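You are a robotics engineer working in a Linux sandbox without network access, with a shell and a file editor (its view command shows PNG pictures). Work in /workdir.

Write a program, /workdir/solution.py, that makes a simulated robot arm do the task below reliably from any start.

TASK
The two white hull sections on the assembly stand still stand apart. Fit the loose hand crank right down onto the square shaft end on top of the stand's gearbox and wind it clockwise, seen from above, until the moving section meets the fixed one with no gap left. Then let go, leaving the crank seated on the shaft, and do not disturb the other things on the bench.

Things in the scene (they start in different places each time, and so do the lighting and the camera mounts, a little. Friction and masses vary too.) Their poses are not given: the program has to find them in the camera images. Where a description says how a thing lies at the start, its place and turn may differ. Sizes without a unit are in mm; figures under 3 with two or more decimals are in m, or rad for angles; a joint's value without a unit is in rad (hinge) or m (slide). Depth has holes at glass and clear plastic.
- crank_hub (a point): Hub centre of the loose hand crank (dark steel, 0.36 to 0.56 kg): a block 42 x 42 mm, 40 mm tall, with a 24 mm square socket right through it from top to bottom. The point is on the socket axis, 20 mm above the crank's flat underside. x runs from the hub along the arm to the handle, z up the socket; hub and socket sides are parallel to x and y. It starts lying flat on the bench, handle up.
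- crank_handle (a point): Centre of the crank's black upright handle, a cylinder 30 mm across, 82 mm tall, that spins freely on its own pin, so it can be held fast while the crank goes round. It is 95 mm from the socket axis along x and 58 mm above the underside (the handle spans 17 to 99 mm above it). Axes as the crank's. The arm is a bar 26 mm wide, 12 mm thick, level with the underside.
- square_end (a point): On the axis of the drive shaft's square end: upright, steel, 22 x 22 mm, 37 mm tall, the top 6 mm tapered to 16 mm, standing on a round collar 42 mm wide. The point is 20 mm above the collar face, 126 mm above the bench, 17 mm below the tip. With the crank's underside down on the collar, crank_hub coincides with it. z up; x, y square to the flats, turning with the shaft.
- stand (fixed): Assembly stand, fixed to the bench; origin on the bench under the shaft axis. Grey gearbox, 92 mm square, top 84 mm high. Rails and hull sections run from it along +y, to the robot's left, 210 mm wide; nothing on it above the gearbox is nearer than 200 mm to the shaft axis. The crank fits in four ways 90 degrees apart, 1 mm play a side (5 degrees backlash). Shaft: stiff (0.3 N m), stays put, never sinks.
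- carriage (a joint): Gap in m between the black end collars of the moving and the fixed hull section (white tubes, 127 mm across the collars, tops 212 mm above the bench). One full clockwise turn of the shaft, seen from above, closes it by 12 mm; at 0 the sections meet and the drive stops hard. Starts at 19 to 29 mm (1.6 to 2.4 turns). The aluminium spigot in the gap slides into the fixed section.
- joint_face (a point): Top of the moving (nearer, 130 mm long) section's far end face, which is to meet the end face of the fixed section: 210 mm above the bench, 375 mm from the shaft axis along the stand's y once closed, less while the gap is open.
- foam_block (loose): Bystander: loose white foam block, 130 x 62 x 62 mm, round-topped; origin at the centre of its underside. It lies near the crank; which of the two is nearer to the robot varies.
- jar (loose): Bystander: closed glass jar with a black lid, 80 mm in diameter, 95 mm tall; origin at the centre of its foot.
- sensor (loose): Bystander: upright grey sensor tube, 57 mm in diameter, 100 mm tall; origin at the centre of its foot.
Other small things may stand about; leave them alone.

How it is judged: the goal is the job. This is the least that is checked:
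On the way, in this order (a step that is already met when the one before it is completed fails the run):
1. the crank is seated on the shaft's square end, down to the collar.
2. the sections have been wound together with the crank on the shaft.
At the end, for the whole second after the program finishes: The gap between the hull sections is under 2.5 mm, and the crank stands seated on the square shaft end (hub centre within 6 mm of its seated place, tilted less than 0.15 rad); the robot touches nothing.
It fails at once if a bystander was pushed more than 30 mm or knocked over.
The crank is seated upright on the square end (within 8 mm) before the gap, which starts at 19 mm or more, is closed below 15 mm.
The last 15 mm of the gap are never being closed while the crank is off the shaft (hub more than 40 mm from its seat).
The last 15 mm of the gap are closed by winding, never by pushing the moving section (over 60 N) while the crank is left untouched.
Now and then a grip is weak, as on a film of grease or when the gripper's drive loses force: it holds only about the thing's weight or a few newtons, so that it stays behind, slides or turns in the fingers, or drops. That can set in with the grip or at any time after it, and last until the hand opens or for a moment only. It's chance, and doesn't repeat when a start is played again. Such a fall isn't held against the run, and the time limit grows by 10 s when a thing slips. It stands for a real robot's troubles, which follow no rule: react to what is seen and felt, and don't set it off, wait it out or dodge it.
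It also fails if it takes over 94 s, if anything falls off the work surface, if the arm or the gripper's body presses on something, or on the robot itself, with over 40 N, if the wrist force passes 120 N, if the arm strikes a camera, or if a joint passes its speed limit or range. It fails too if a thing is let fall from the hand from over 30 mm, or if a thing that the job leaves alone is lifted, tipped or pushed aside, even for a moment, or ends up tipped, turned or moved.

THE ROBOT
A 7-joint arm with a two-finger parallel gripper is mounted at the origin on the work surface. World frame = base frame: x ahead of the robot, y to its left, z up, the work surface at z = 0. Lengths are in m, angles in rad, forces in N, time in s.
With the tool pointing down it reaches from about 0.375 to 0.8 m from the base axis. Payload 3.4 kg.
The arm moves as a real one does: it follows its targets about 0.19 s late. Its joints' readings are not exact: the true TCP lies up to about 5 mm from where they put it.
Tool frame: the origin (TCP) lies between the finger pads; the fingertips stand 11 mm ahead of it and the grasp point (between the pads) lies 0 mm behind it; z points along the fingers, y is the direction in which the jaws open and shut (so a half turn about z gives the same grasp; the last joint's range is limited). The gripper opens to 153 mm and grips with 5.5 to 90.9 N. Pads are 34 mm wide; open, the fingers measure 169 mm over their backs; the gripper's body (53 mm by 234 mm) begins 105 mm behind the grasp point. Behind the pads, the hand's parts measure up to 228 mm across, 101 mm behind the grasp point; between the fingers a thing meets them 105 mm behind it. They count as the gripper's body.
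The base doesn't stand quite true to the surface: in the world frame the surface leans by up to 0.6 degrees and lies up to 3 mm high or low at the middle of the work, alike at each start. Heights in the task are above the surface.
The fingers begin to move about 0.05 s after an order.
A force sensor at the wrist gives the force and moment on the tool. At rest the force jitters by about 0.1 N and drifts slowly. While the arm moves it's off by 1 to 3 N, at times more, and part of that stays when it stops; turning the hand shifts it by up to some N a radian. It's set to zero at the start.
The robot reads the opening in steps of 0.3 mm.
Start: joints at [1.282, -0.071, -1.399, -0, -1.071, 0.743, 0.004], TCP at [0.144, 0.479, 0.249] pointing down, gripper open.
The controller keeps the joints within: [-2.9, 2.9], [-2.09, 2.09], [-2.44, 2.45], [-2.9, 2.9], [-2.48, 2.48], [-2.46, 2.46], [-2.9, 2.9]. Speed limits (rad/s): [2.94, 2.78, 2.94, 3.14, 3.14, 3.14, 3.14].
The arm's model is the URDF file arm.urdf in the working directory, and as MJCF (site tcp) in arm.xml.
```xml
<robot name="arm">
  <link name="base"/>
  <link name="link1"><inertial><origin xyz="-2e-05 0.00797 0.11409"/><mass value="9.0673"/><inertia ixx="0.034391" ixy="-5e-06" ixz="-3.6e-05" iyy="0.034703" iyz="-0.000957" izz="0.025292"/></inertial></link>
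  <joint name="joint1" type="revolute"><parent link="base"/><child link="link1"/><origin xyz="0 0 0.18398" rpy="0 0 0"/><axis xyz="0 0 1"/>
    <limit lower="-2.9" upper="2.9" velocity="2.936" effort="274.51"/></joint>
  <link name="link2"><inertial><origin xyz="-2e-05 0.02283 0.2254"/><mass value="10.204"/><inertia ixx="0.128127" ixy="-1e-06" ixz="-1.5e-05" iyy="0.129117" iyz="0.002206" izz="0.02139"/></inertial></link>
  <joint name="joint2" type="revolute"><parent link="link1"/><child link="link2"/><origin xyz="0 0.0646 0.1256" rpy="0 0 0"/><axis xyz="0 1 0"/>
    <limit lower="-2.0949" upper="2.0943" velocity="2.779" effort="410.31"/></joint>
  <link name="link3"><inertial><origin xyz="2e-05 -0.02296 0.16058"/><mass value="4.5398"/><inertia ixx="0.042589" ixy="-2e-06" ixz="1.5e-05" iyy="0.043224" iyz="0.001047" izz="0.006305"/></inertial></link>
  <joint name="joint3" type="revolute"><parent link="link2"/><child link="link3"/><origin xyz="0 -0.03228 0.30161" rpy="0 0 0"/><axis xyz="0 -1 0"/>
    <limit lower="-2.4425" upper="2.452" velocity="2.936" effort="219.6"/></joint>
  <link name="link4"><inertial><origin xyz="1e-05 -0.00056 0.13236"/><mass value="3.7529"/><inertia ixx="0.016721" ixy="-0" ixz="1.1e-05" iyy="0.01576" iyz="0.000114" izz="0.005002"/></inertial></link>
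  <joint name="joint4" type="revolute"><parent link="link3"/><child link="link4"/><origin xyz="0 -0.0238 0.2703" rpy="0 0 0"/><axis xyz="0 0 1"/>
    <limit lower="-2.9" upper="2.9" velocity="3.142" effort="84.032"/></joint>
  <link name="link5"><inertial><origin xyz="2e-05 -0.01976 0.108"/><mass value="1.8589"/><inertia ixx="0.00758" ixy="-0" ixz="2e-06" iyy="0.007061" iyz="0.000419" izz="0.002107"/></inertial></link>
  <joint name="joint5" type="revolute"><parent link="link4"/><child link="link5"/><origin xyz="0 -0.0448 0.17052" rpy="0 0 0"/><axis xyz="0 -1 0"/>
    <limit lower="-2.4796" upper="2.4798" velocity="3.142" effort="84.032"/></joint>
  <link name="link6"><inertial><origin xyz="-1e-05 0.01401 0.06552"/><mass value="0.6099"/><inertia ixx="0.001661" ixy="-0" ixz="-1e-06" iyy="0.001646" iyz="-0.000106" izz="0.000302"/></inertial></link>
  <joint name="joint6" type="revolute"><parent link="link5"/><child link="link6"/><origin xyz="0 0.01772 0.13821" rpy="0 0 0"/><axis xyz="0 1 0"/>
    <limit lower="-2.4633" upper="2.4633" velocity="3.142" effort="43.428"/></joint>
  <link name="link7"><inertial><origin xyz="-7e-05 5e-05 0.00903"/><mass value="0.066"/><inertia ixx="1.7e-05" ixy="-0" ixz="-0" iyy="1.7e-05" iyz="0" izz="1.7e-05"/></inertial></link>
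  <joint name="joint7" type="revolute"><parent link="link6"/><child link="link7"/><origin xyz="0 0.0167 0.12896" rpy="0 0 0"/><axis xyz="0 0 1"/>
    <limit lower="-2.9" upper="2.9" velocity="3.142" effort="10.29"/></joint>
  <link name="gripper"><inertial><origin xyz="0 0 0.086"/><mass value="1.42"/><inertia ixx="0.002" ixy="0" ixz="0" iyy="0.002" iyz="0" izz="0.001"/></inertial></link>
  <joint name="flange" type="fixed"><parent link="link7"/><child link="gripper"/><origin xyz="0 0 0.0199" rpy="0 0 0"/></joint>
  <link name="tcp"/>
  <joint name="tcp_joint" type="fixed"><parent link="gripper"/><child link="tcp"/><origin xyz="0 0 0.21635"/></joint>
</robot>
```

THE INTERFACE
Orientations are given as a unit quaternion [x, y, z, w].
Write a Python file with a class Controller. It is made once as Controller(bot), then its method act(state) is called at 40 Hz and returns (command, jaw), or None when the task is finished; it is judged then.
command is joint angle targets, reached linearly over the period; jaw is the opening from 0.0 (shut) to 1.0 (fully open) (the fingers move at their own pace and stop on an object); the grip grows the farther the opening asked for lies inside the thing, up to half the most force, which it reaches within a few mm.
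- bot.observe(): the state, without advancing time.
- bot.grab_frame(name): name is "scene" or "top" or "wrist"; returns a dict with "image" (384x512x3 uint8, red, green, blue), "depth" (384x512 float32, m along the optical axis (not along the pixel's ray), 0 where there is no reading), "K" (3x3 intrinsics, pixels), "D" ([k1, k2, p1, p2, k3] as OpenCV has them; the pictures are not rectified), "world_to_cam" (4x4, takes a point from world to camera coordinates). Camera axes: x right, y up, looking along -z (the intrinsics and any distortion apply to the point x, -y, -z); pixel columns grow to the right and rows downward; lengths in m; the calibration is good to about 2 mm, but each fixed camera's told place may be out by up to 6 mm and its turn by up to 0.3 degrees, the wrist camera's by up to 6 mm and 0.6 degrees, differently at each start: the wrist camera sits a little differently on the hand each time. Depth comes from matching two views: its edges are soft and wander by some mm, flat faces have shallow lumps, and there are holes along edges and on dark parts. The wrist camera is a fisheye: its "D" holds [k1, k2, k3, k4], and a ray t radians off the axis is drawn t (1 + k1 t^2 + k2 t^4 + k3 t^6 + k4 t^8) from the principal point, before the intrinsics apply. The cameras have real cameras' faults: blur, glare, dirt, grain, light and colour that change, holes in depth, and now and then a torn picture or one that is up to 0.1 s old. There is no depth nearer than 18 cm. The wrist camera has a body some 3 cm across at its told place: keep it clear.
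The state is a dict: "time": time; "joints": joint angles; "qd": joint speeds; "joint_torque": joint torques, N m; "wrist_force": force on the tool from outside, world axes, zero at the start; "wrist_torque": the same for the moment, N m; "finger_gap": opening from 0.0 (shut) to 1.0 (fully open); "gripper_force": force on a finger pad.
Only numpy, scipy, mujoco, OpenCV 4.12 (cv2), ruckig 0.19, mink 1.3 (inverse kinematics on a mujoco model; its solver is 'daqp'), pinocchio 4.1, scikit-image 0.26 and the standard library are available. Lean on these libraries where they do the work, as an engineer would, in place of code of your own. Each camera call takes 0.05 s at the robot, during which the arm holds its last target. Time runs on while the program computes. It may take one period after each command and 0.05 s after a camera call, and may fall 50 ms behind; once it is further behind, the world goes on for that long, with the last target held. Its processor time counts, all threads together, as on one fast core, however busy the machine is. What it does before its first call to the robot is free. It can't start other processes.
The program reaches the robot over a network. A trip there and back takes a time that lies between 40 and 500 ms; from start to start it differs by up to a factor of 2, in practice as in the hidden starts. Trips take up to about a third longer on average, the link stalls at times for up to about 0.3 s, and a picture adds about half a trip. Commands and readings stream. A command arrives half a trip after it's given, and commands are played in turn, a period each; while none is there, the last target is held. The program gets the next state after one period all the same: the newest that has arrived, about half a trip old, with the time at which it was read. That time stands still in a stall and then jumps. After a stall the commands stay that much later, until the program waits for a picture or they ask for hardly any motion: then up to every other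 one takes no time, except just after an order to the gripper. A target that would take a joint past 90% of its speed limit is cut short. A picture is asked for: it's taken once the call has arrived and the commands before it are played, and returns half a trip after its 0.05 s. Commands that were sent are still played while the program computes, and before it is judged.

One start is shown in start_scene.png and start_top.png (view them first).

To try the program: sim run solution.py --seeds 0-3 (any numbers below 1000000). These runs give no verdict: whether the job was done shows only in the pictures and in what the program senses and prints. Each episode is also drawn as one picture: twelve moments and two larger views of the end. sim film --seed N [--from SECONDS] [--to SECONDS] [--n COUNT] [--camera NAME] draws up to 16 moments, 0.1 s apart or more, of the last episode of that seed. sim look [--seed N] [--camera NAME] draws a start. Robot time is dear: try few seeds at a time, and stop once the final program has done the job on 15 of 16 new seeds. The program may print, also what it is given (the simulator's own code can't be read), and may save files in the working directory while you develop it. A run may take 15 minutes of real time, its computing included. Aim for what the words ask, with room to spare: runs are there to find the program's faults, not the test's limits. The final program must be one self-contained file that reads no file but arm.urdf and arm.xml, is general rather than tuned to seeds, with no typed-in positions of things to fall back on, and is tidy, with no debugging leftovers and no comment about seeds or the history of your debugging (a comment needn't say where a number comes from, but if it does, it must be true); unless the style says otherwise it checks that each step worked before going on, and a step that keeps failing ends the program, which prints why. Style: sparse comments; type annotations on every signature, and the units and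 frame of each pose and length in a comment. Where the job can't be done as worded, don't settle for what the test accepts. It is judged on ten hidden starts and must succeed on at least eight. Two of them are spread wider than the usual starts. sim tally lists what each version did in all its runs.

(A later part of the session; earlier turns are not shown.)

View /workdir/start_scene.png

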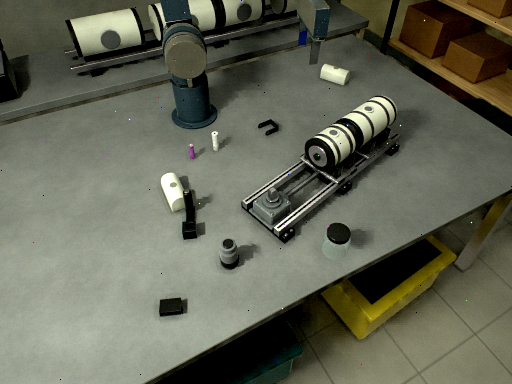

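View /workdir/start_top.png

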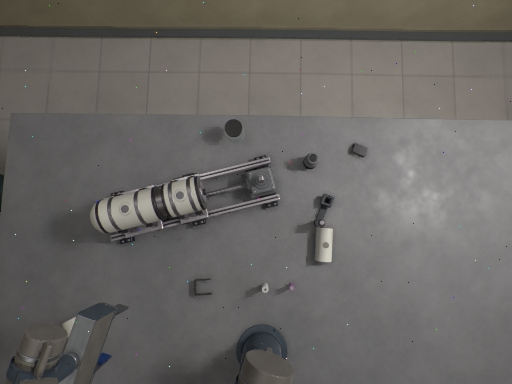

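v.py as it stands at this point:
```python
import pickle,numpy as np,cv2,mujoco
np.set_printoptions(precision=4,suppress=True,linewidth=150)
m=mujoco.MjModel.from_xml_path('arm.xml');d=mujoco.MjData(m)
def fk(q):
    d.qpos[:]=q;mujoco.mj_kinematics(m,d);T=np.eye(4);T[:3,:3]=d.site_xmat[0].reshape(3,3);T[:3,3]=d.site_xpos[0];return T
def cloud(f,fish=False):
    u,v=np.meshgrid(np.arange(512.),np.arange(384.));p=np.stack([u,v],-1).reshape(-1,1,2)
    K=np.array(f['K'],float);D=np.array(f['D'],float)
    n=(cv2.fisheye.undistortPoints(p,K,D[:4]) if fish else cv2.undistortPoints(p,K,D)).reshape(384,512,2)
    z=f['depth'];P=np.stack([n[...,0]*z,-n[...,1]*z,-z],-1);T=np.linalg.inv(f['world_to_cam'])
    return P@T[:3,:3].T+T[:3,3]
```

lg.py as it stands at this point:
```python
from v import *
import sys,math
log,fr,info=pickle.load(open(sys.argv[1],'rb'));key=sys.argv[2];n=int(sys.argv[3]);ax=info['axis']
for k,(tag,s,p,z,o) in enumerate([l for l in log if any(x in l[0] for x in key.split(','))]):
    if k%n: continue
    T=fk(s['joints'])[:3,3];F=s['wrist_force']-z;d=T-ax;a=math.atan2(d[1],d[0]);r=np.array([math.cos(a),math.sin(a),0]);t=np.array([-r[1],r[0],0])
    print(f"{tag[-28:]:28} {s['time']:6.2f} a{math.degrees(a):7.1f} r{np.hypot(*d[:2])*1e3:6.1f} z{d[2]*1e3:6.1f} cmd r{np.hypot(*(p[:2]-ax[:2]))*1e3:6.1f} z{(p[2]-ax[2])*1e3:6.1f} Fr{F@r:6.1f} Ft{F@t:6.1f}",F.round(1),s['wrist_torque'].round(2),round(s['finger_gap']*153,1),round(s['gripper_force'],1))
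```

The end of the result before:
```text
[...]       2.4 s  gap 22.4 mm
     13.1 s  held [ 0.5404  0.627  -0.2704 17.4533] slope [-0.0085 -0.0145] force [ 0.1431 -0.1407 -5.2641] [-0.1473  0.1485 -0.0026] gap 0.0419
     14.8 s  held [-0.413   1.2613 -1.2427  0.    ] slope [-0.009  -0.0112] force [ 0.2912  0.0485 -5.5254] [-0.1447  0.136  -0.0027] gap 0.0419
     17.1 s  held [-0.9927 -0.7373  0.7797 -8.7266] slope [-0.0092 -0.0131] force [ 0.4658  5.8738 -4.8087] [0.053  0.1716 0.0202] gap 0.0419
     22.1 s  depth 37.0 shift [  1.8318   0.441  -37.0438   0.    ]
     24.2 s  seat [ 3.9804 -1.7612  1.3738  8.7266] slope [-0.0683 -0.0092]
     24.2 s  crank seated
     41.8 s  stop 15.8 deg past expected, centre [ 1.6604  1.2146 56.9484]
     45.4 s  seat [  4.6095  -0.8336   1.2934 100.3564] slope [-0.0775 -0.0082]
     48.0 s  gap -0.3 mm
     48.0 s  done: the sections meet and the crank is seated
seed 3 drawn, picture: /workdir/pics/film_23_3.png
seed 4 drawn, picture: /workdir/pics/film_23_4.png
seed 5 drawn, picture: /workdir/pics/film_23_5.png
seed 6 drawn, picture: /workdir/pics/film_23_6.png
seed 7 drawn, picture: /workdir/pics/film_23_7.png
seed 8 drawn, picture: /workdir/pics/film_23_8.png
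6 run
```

```bash
cd /workdir; cat > t7.py <<'E'
from v import *
import sys
log,fr,info=pickle.load(open(sys.argv[1],'rb'));print(info)
ts=np.array([l[1]['time'] for l in log])
for tag,n,f,s in fr:
    if n!='wrist':continue
    T=fk(s['joints']);M=np.linalg.inv(T)@np.linalg.inv(f['world_to_cam']);k=np.searchsorted(ts,s['time'])-1
    print(tag[-40:].ljust(40),round(s['time'],2),M[:3,3]*1e3,(T[:3,3]-log[k][2][:3])*1e3,np.abs(s['qd']).max().round(3))
E
python t7.py data/run_2244935539.pkl; python lg.py data/run_2244935539.pkl lower 6;  python lg.py data/run_2244935539.pkl wind 25; python lg.py data/run_596502844.pkl holding 3 | head -20
```

```text
{'stand': array([ 0.4449, -0.0801,  0.1481,  6.1193]), 'shaft': array([ 0.4491, -0.0781,  0.1466, -3.3884]), 'axis': array([ 0.4491, -0.0781,  0.1096]), 'mount': array([0.0019, 0.0015, 0.    ])}
retry/first_look/measure_gap             2.25 [ -71.3503   23.3237 -197.7761] [-0.9668  0.9231  0.1127] 0.007
retry/first_look/measure_gap             2.37 [ -71.2628   23.662  -197.7711] [-0.6648  0.7395  0.019 ] 0.007
retry/first_look                         2.59 [ -71.2357   23.8485 -197.6893] [-0.1248  0.142  -0.0196] 0.005
retry/first_look                         2.72 [ -71.5234   23.5557 -197.6765] [-0.0094  0.0161 -0.0064] 0.002
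retry/measure_shaft                      4.73 [ -71.5487   24.1881 -197.8089] [-0.032   0.5962 -0.063 ] 0.009
retry/measure_shaft                      4.85 [ -71.5601   24.0029 -197.7506] [-0.1064  0.2781 -0.0966] 0.005
retry/measure_shaft                      4.97 [ -71.5871   23.5791 -197.6837] [-0.1432  0.1187 -0.1032] 0.002
retry/measure_shaft                      6.28 [ -71.5535   23.5192 -197.8616] [ 0.7603 -0.2273  1.2151] 0.008
retry/measure_shaft                      6.47 [ -71.6943   23.4849 -197.982 ] [ 0.2006 -0.0971  0.4135] 0.006
retry/measure_shaft                      6.66 [ -71.6068   23.482  -197.7324] [ 0.0757 -0.0545  0.2293] 0.001
retry/measure_shaft                      6.84 [ -71.5811   23.4866 -197.7619] [ 0.0615 -0.0457  0.1491] 0.002
retry/mount_crank/pick_crank/measure_hub 9.3 [ -71.6319   23.6243 -197.6339] [ 0.2492 -0.1529  0.3561] 0.002
retry/mount_crank/pick_crank/measure_hub 9.48 [ -71.594    23.4996 -197.6377] [ 0.2967 -0.2223  0.4609] 0.003
_crank/pick_crank/check_held/measure_hub 12.88 [ -71.591    23.4716 -197.6816] [ 0.1824 -0.2046  0.187 ] 0.002
_crank/pick_crank/check_held/measure_hub 13.11 [ -71.5922   23.4634 -197.7179] [ 0.1174 -0.1405  0.1422] 0.002
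t_crank/fit_crank/check_held/measure_hub 14.54 [ -71.5941   23.444  -197.5454] [-0.7948  0.7389 -1.5269] 0.008
t_crank/fit_crank/check_held/measure_hub 14.78 [ -71.5826   23.6237 -197.3732] [-0.2552  0.1964 -0.5089] 0.003
t_crank/fit_crank/check_held/measure_hub 16.9 [ -71.5417   23.5136 -197.7323] [-0.2025 -0.3471  0.019 ] 0.002
t_crank/fit_crank/check_held/measure_hub 17.07 [ -71.576    23.492  -197.6906] [-0.1629 -0.3547 -0.0332] 0.003
try/mount_crank/check_seated/measure_hub 24.01 [ -71.5218   23.494  -197.8862] [ 0.1672  0.034  -0.0274] 0.002
try/mount_crank/check_seated/measure_hub 24.19 [ -71.5915   23.4929 -197.6832] [ 0.1307  0.0412 -0.0693] 0.001
lose_gap/let_go/check_seated/measure_hub 45.15 [ -71.8531   23.6594 -197.4795] [-0.0344  0.095  -0.2134] 0.008
lose_gap/let_go/check_seated/measure_hub 45.35 [ -71.6111   23.5332 -197.5878] [ 0.0269  0.0106 -0.0019] 0.003
close_gap/retry/measure_gap              47.86 [ -71.7258   22.8947 -197.8716] [ 0.0983 -0.5979  0.1763] 0.007
close_gap/retry/measure_gap              47.98 [ -71.6581   23.3004 -197.7696] [-0.001  -0.2729  0.0133] 0.004
t_crank/fit_crank/lower/step  18.06 a -168.7 r   0.9 z  64.2 cmd r   0.9 z  64.1 Fr  -0.0 Ft  -0.1 [ 0.   0.1 -0.1] [0.03 0.18 0.07] 41.9 45.4
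t_crank/fit_crank/lower/step  18.21 a -167.0 r   0.9 z  64.2 cmd r   0.9 z  62.9 Fr   0.1 Ft   0.0 [-0.1 -0.1 -0.2] [0.02 0.19 0.08] 41.9 45.4
t_crank/fit_crank/lower/step  18.36 a -141.7 r   0.5 z  64.2 cmd r   0.9 z  61.7 Fr  -0.0 Ft  -0.2 [-0.1  0.2  0. ] [0.02 0.17 0.08] 41.9 45.4
t_crank/fit_crank/lower/step  18.51 a -142.4 r   0.7 z  63.0 cmd r   0.9 z  60.5 Fr   0.4 Ft  -0.2 [-0.4 -0.1  0.3] [0.02 0.17 0.07] 41.9 45.4
t_crank/fit_crank/lower/step  18.66 a -153.3 r   0.9 z  61.4 cmd r   0.9 z  59.3 Fr  -0.3 Ft   0.1 [ 0.3 -0.  -0.3] [0.02 0.18 0.08] 41.9 45.4
t_crank/fit_crank/lower/step  18.81 a -152.3 r   0.9 z  60.2 cmd r   0.9 z  58.1 Fr  -0.2 Ft   0.2 [ 0.2 -0.1  0.1] [0.02 0.17 0.07] 41.9 45.4
t_crank/fit_crank/lower/step  18.96 a -150.4 r   0.9 z  59.0 cmd r   0.9 z  56.9 Fr  -0.2 Ft  -0.3 [-0.   0.3  0.3] [-0.    0.09  0.07] 41.9 45.4
t_crank/fit_crank/lower/step  19.11 a -128.9 r   0.6 z  58.0 cmd r   0.9 z  55.7 Fr  -0.3 Ft   1.0 [ 0.9 -0.4  1.4] [-0.09 -0.25  0.07] 41.9 45.4
t_crank/fit_crank/lower/step  19.26 a  -93.8 r   0.6 z  57.0 cmd r   0.9 z  54.5 Fr   0.1 Ft   2.8 [ 2.8 -0.3  2.4] [-0.14 -0.63  0.07] 41.9 45.4
t_crank/fit_crank/lower/step  19.41 a  -61.0 r   0.6 z  56.1 cmd r   0.8 z  53.3 Fr  -0.8 Ft   4.7 [3.7 3.  8.5] [ 0.75 -0.93  0.07] 41.9 45.3
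t_crank/fit_crank/lower/step  19.56 a  -38.6 r   0.7 z  54.5 cmd r   0.7 z  50.3 Fr   2.6 Ft   6.0 [5.8 3.1 1. ] [ 0.87 -1.37  0.09] 41.9 45.3
t_crank/fit_crank/lower/step  19.71 a  -36.4 r   0.7 z  52.6 cmd r   0.5 z  47.3 Fr   1.4 Ft   6.4 [4.9 4.3 2.1] [ 0.91 -1.21  0.11] 41.9 45.3
t_crank/fit_crank/lower/step  19.86 a  -36.1 r   0.7 z  49.7 cmd r   0.3 z  44.3 Fr   2.1 Ft   5.8 [5.1 3.5 1.6] [ 0.9  -1.19  0.11] 41.9 45.3
t_crank/fit_crank/lower/step  20.01 a  -35.9 r   0.7 z  46.7 cmd r   0.2 z  41.3 Fr   2.0 Ft   5.6 [4.9 3.4 1.2] [ 0.87 -1.13  0.11] 41.9 45.3
t_crank/fit_crank/lower/step  20.16 a  -35.9 r   0.7 z  43.7 cmd r   0.1 z  38.3 Fr   1.2 Ft   5.0 [3.9 3.4 1.2] [ 0.84 -1.03  0.11] 41.9 45.3
t_crank/fit_crank/lower/step  20.31 a  -36.1 r   0.7 z  40.6 cmd r   0.0 z  35.3 Fr   1.9 Ft   4.6 [4.2 2.6 1.9] [ 0.81 -0.96  0.11] 41.9 45.3
t_crank/fit_crank/lower/step  20.46 a  -34.4 r   0.7 z  37.6 cmd r   0.1 z  32.3 Fr   1.8 Ft   3.1 [3.2 1.5 0.3] [ 0.35 -0.87  0.1 ] 41.9 45.4
t_crank/fit_crank/lower/step  20.61 a  -33.0 r   0.7 z  34.6 cmd r   0.2 z  30.3 Fr   3.4 Ft   2.4 [4.1 0.1 0.7] [ 0.05 -0.85  0.1 ] 41.9 45.4
t_crank/fit_crank/lower/step  20.76 a  -32.1 r   0.6 z  31.7 cmd r   0.3 z  29.8 Fr   3.5 Ft   1.5 [ 3.8 -0.6  0.2] [-0.19 -1.01  0.09] 41.9 45.4
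t_crank/fit_crank/lower/step  20.91 a  -28.9 r   0.6 z  30.4 cmd r   0.4 z  29.1 Fr   4.6 Ft   1.2 [ 4.6 -1.2  0.9] [-0.32 -1.06  0.09] 41.9 45.4
t_crank/fit_crank/lower/step  21.06 a  -22.6 r   0.6 z  29.9 cmd r   0.5 z  28.3 Fr   3.9 Ft   0.6 [ 3.8 -0.9  0.9] [-0.3  -1.01  0.09] 41.9 45.4
t_crank/fit_crank/lower/step  21.21 a  -18.0 r   0.6 z  29.0 cmd r   0.6 z  27.6 Fr   5.1 Ft   0.1 [ 4.8 -1.5  0.8] [-0.3  -1.05  0.08] 41.9 45.4
t_crank/fit_crank/lower/step  21.36 a  -15.2 r   0.6 z  28.2 cmd r   0.7 z  26.8 Fr   4.3 Ft   0.1 [ 4.2 -1.   0.4] [-0.3  -1.07  0.09] 41.9 45.4
t_crank/fit_crank/lower/step  21.51 a  -13.4 r   0.6 z  27.4 cmd r   0.8 z  26.1 Fr   4.5 Ft  -0.4 [ 4.2 -1.5  0.6] [-0.3  -1.03  0.09] 41.9 45.4
t_crank/fit_crank/lower/step  21.66 a  -12.0 r   0.6 z  26.6 cmd r   0.9 z  25.3 Fr   4.0 Ft  -0.1 [ 3.9 -1.   0.4] [-0.28 -0.98  0.09] 41.9 45.4
t_crank/fit_crank/lower/step  21.81 a  -10.1 r   0.6 z  25.9 cmd r   1.0 z  24.6 Fr   4.2 Ft  -0.2 [ 4.1 -1.   0.6] [-0.26 -0.91  0.09] 41.9 45.4
t_crank/fit_crank/lower/step  21.96 a   -9.2 r   0.6 z  25.3 cmd r   1.0 z  23.8 Fr   2.0 Ft  -0.6 [ 1.8 -0.9 10. ] [-0.18 -0.55  0.09] 41.9 45.4
y/wind/take_handle/move/step  23.88 a  165.2 r  19.8 z 124.1 cmd r  20.0 z 124.0 Fr   1.1 Ft  -5.7 [0.4 5.7 0.2] [-0.02 -0.    0.08] 102.0 0.0
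y/wind/take_handle/move/step  24.91 a  -12.9 r  39.1 z 125.4 cmd r  94.9 z 124.0 Fr  -1.1 Ft   5.5 [0.1 5.6 1.4] [-0.01 -0.01  0.07] 65.0 0.0
dle/move_to_height/move/step  25.53 a  -13.5 r  99.4 z 115.2 cmd r  99.0 z  72.8 Fr  -1.1 Ft   6.7 [0.5 6.8 0.1] [-0.02 -0.01  0.06] 65.0 0.0
wind/take_handle/settle/wait  26.16 a  -13.6 r  99.3 z  52.5 cmd r  99.0 z  51.5 Fr  -1.3 Ft   5.7 [0.1 5.8 0.3] [-0.02 -0.01  0.07] 65.0 0.0
y/wind/take_handle/grip/wait  26.78 a  -13.7 r  99.1 z  51.7 cmd r  99.0 z  51.5 Fr  -0.0 Ft  -0.4 [-0.1 -0.4  0.8] [-0.12  0.01  0.08] 29.4 45.3
close_gap/retry/wind/step     27.41 a  -13.7 r  98.0 z  53.9 cmd r  96.0 z  56.4 Fr   2.6 Ft  -0.2 [ 2.5 -0.8 -5.3] [-0.31 -0.91  0.08] 29.4 45.3
close_gap/retry/wind/step     28.03 a  -21.7 r  96.1 z  56.4 cmd r  96.1 z  56.1 Fr   3.8 Ft   3.7 [ 4.9  2.1 -2.9] [ 0.38 -1.7   0.07] 29.1 45.4
close_gap/retry/wind/step     28.66 a  -56.4 r  95.8 z  56.5 cmd r  95.8 z  56.1 Fr   3.2 Ft   4.2 [ 5.3 -0.4 -0. ] [-0.12 -1.51  0.07] 29.1 45.4
close_gap/retry/wind/step     29.28 a  -93.5 r  95.5 z  56.7 cmd r  95.0 z  56.1 Fr   3.6 Ft   3.7 [ 3.5 -3.9  8.3] [-0.47 -1.31  0.06] 29.1 45.5
close_gap/retry/wind/step     29.91 a -132.9 r  95.1 z  56.8 cmd r  94.2 z  56.3 Fr   2.3 Ft   3.4 [ 0.9 -4.   7.8] [-0.7  -0.9   0.07] 29.4 45.5
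close_gap/retry/wind/step     30.53 a -172.4 r  94.9 z  56.5 cmd r  93.6 z  56.5 Fr   2.7 Ft   3.5 [-2.2 -3.8  7.3] [-0.98 -0.19  0.07] 29.1 45.4
close_gap/retry/wind/step     31.16 a  148.8 r  95.3 z  56.3 cmd r  93.7 z  56.7 Fr   1.0 Ft   3.0 [-2.4 -2.1  8.1] [-0.92  0.26  0.08] 29.1 45.5
close_gap/retry/wind/step     31.78 a  110.4 r  95.9 z  56.6 cmd r  94.7 z  57.0 Fr  10.5 Ft   3.1 [-6.6  8.8 11.9] [1.5  1.48 0.04] 29.4 45.5
close_gap/retry/wind/step     32.41 a   70.6 r  96.2 z  57.0 cmd r  96.2 z  57.3 Fr   9.4 Ft   3.2 [0.2 9.9 5.4] [ 2.19 -0.19  0.05] 29.1 45.5
close_gap/retry/wind/step     33.03 a   30.8 r  96.1 z  56.9 cmd r  96.6 z  57.3 Fr   7.6 Ft   2.9 [5.1 6.4 2.9] [ 1.36 -1.15  0.06] 29.1 45.5
close_gap/retry/wind/step     33.66 a   -8.6 r  95.5 z  57.0 cmd r  96.1 z  57.3 Fr   6.6 Ft   4.3 [7.2 3.3 0.6] [ 0.51 -1.71  0.06] 29.1 45.4
close_gap/retry/wind/step     34.29 a  -48.7 r  95.1 z  57.1 cmd r  94.9 z  57.3 Fr   6.1 Ft   3.6 [ 6.7 -2.2  0.2] [-0.57 -1.7   0.07] 29.1 45.4
close_gap/retry/wind/step     34.91 a  -87.8 r  95.0 z  57.3 cmd r  93.7 z  57.3 Fr   7.1 Ft   2.6 [ 2.9 -7.   0.3] [-1.69 -1.07  0.07] 29.1 45.5
close_gap/retry/wind/step     35.53 a -127.6 r  95.1 z  57.2 cmd r  92.9 z  57.3 Fr   2.7 Ft   4.3 [ 1.8 -4.8  3.6] [-1.11 -0.51  0.07] 29.1 45.5
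close_gap/retry/wind/step     36.16 a -167.2 r  94.7 z  57.0 cmd r  92.7 z  57.3 Fr   3.4 Ft   4.9 [-2.2 -5.6  6. ] [-1.07  0.05  0.08] 29.1 45.4
close_gap/retry/wind/step     36.78 a  153.8 r  95.0 z  56.8 cmd r  93.5 z  57.4 Fr   0.3 Ft   3.2 [-1.7 -2.7  5.9] [-0.91  0.21  0.08] 29.1 45.5
close_gap/retry/wind/step     37.41 a  115.2 r  95.7 z  56.8 cmd r  95.2 z  57.5 Fr   7.4 Ft   3.5 [-6.3  5.2  7.4] [0.77 1.19 0.06] 29.1 45.5
close_gap/retry/wind/step     38.03 a   77.8 r  96.4 z  57.0 cmd r  96.9 z  57.6 Fr   7.0 Ft   4.5 [-2.9  7.8  5.1] [1.27 0.25 0.06] 29.1 45.5
close_gap/retry/wind/step     38.66 a   54.7 r  96.5 z  56.9 cmd r  97.6 z  57.6 Fr   4.7 Ft   3.2 [0.1 5.7 3. ] [ 1.02 -0.15  0.07] 29.1 45.5
close_gap/retry/wind/step     39.28 a   45.0 r  96.5 z  57.0 cmd r  97.8 z  57.6 Fr   0.6 Ft   3.1 [-1.7  2.6 -1.3] [0.59 0.18 0.07] 29.1 45.4
close_gap/retry/wind/step     39.91 a   37.3 r  96.5 z  57.1 cmd r  97.7 z  57.5 Fr  -4.3 Ft   3.8 [-5.7  0.4 -5.7] [-0.05  1.06  0.07] 29.1 45.5
close_gap/retry/wind/step     40.53 a   30.2 r  96.5 z  57.0 cmd r  97.4 z  57.2 Fr  -3.9 Ft   2.7 [-4.7  0.3 -4. ] [0.15 0.99 0.07] 29.1 45.4
close_gap/retry/wind/step     41.16 a   23.2 r  96.4 z  56.9 cmd r  97.1 z  57.0 Fr  -4.1 Ft   3.3 [-5.1  1.4 -3.7] [0.31 0.95 0.07] 29.1 45.5
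ose_gap/retry/wind/move/step  41.78 a   18.8 r  96.3 z  56.7 cmd r  96.8 z  56.9 Fr  -1.0 Ft  21.7 [-8.  20.2  0.2] [4.86 1.6  0.04] 29.4 45.5
e_gap/retry/wind/settle/wait  42.41 a   20.3 r  96.5 z  56.7 cmd r  97.0 z  56.9 Fr  -3.8 Ft   4.7 [-5.2  3.1 -3.3] [0.71 1.05 0.06] 29.1 45.5
ount_crank/fit_crank/holding  12.80 a -115.0 r 205.8 z -65.2 cmd r 205.8 z -65.4 Fr  -0.2 Ft   0.1 [ 0.2  0.2 -4.1] [ 0.12 -0.06  0.01] 41.9 45.2
ount_crank/fit_crank/holding  13.20 a -115.1 r 205.8 z -65.3 cmd r 205.8 z -64.1 Fr  -0.2 Ft   0.2 [ 0.2  0.1 -4.1] [ 0.12 -0.08  0.01] 41.9 45.2
ount_crank/fit_crank/holding  13.28 a -115.1 r 205.8 z -65.3 cmd r 205.8 z -58.3 Fr  -0.2 Ft   0.2 [ 0.2  0.1 -4.2] [ 0.12 -0.08  0.  ] 41.9 45.2
ount_crank/fit_crank/holding  13.35 a -115.1 r 205.9 z -65.3 cmd r 205.8 z -45.9 Fr  -0.0 Ft   0.7 [ 0.6 -0.3 -4. ] [ 0.11 -0.11  0.  ] 41.9 45.2
ount_crank/fit_crank/holding  13.43 a -115.4 r 206.0 z -64.9 cmd r 205.8 z -27.0 Fr   0.3 Ft   0.2 [ 0.  -0.3 -5.5] [ 0.11 -0.11 -0.  ] 41.9 45.2
ount_crank/fit_crank/holding  13.50 a -115.8 r 206.2 z -61.6 cmd r 205.8 z  -3.6 Fr   0.1 Ft  -0.2 [-0.2 -0.  -6.6] [ 0.12 -0.07  0.  ] 41.9 45.2
ount_crank/fit_crank/holding  13.57 a -116.0 r 206.4 z -52.6 cmd r 205.8 z  20.9 Fr   0.5 Ft   0.2 [-0.  -0.5 -7.5] [ 0.14 -0.05 -0.  ] 41.9 45.2
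ount_crank/fit_crank/holding  13.65 a -115.9 r 206.3 z -36.9 cmd r 205.8 z  43.2 Fr   2.5 Ft  -0.3 [-1.4 -2.1 -7.6] [ 0.13 -0.07 -0.  ] 41.9 45.2
ount_crank/fit_crank/holding  13.72 a -115.6 r 206.1 z -16.1 cmd r 205.8 z  59.9 Fr   1.4 Ft   0.2 [-0.4 -1.4 -7.2] [ 0.12 -0.07  0.  ] 41.9 45.2
ount_crank/fit_crank/holding  13.80 a -115.3 r 205.9 z   7.4 cmd r 205.8 z  69.9 Fr   0.1 Ft   1.5 [ 1.3 -0.7 -3.5] [ 0.11 -0.08  0.  ] 41.9 45.2
ount_crank/fit_crank/holding  13.88 a -114.9 r 205.7 z  30.5 cmd r 205.8 z  73.8 Fr  -0.5 Ft  -1.7 [-1.3  1.2 -5.1] [ 0.11 -0.06  0.  ] 41.9 45.2
ount_crank/fit_crank/holding  13.95 a -114.6 r 205.6 z  50.3 cmd r 205.8 z  74.3 Fr   0.5 Ft  -1.1 [-1.2 -0.  -3.6] [ 0.1  -0.06  0.  ] 41.9 45.2
ount_crank/fit_crank/holding  26.12 a -114.4 r 207.1 z -65.3 cmd r 207.1 z -64.9 Fr   0.2 Ft   0.1 [ 0.  -0.2 -4.3] [ 0.11 -0.07 -0.  ] 42.1 44.9
ount_crank/fit_crank/holding  26.19 a -114.4 r 207.1 z -65.4 cmd r 207.1 z -61.0 Fr   0.2 Ft  -0.1 [-0.2 -0.1 -4.2] [ 0.12 -0.06  0.  ] 42.1 44.9
ount_crank/fit_crank/holding  26.27 a -114.5 r 207.1 z -65.4 cmd r 207.1 z -50.9 Fr   0.2 Ft  -0.0 [-0.1 -0.2 -4.2] [ 0.11 -0.08 -0.  ] 42.1 44.9
ount_crank/fit_crank/holding  26.34 a -114.6 r 207.2 z -65.3 cmd r 207.1 z -34.0 Fr  -0.4 Ft  -0.2 [-0.   0.5 -4. ] [ 0.1  -0.11  0.01] 42.1 44.9
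ount_crank/fit_crank/holding  26.42 a -115.0 r 207.4 z -63.3 cmd r 207.1 z -11.7 Fr  -0.1 Ft  -0.6 [-0.5  0.3 -5.6] [ 0.12 -0.07 -0.  ] 42.1 44.9
ount_crank/fit_crank/holding  26.49 a -115.2 r 207.5 z -56.4 cmd r 207.1 z  12.8 Fr   0.1 Ft   0.5 [ 0.4 -0.3 -7. ] [ 0.14 -0.07 -0.  ] 42.1 44.9
ount_crank/fit_crank/holding  26.57 a -115.3 r 207.5 z -42.8 cmd r 207.1 z  36.2 Fr  -0.8 Ft   1.2 [ 1.4  0.2 -8.2] [ 0.13 -0.07  0.  ] 42.1 44.9
ount_crank/fit_crank/holding  26.64 a -115.0 r 207.4 z -23.5 cmd r 207.1 z  55.0 Fr   0.6 Ft   1.0 [ 0.6 -1.  -2.5] [ 0.12 -0.07  0.  ] 42.1 44.9
```

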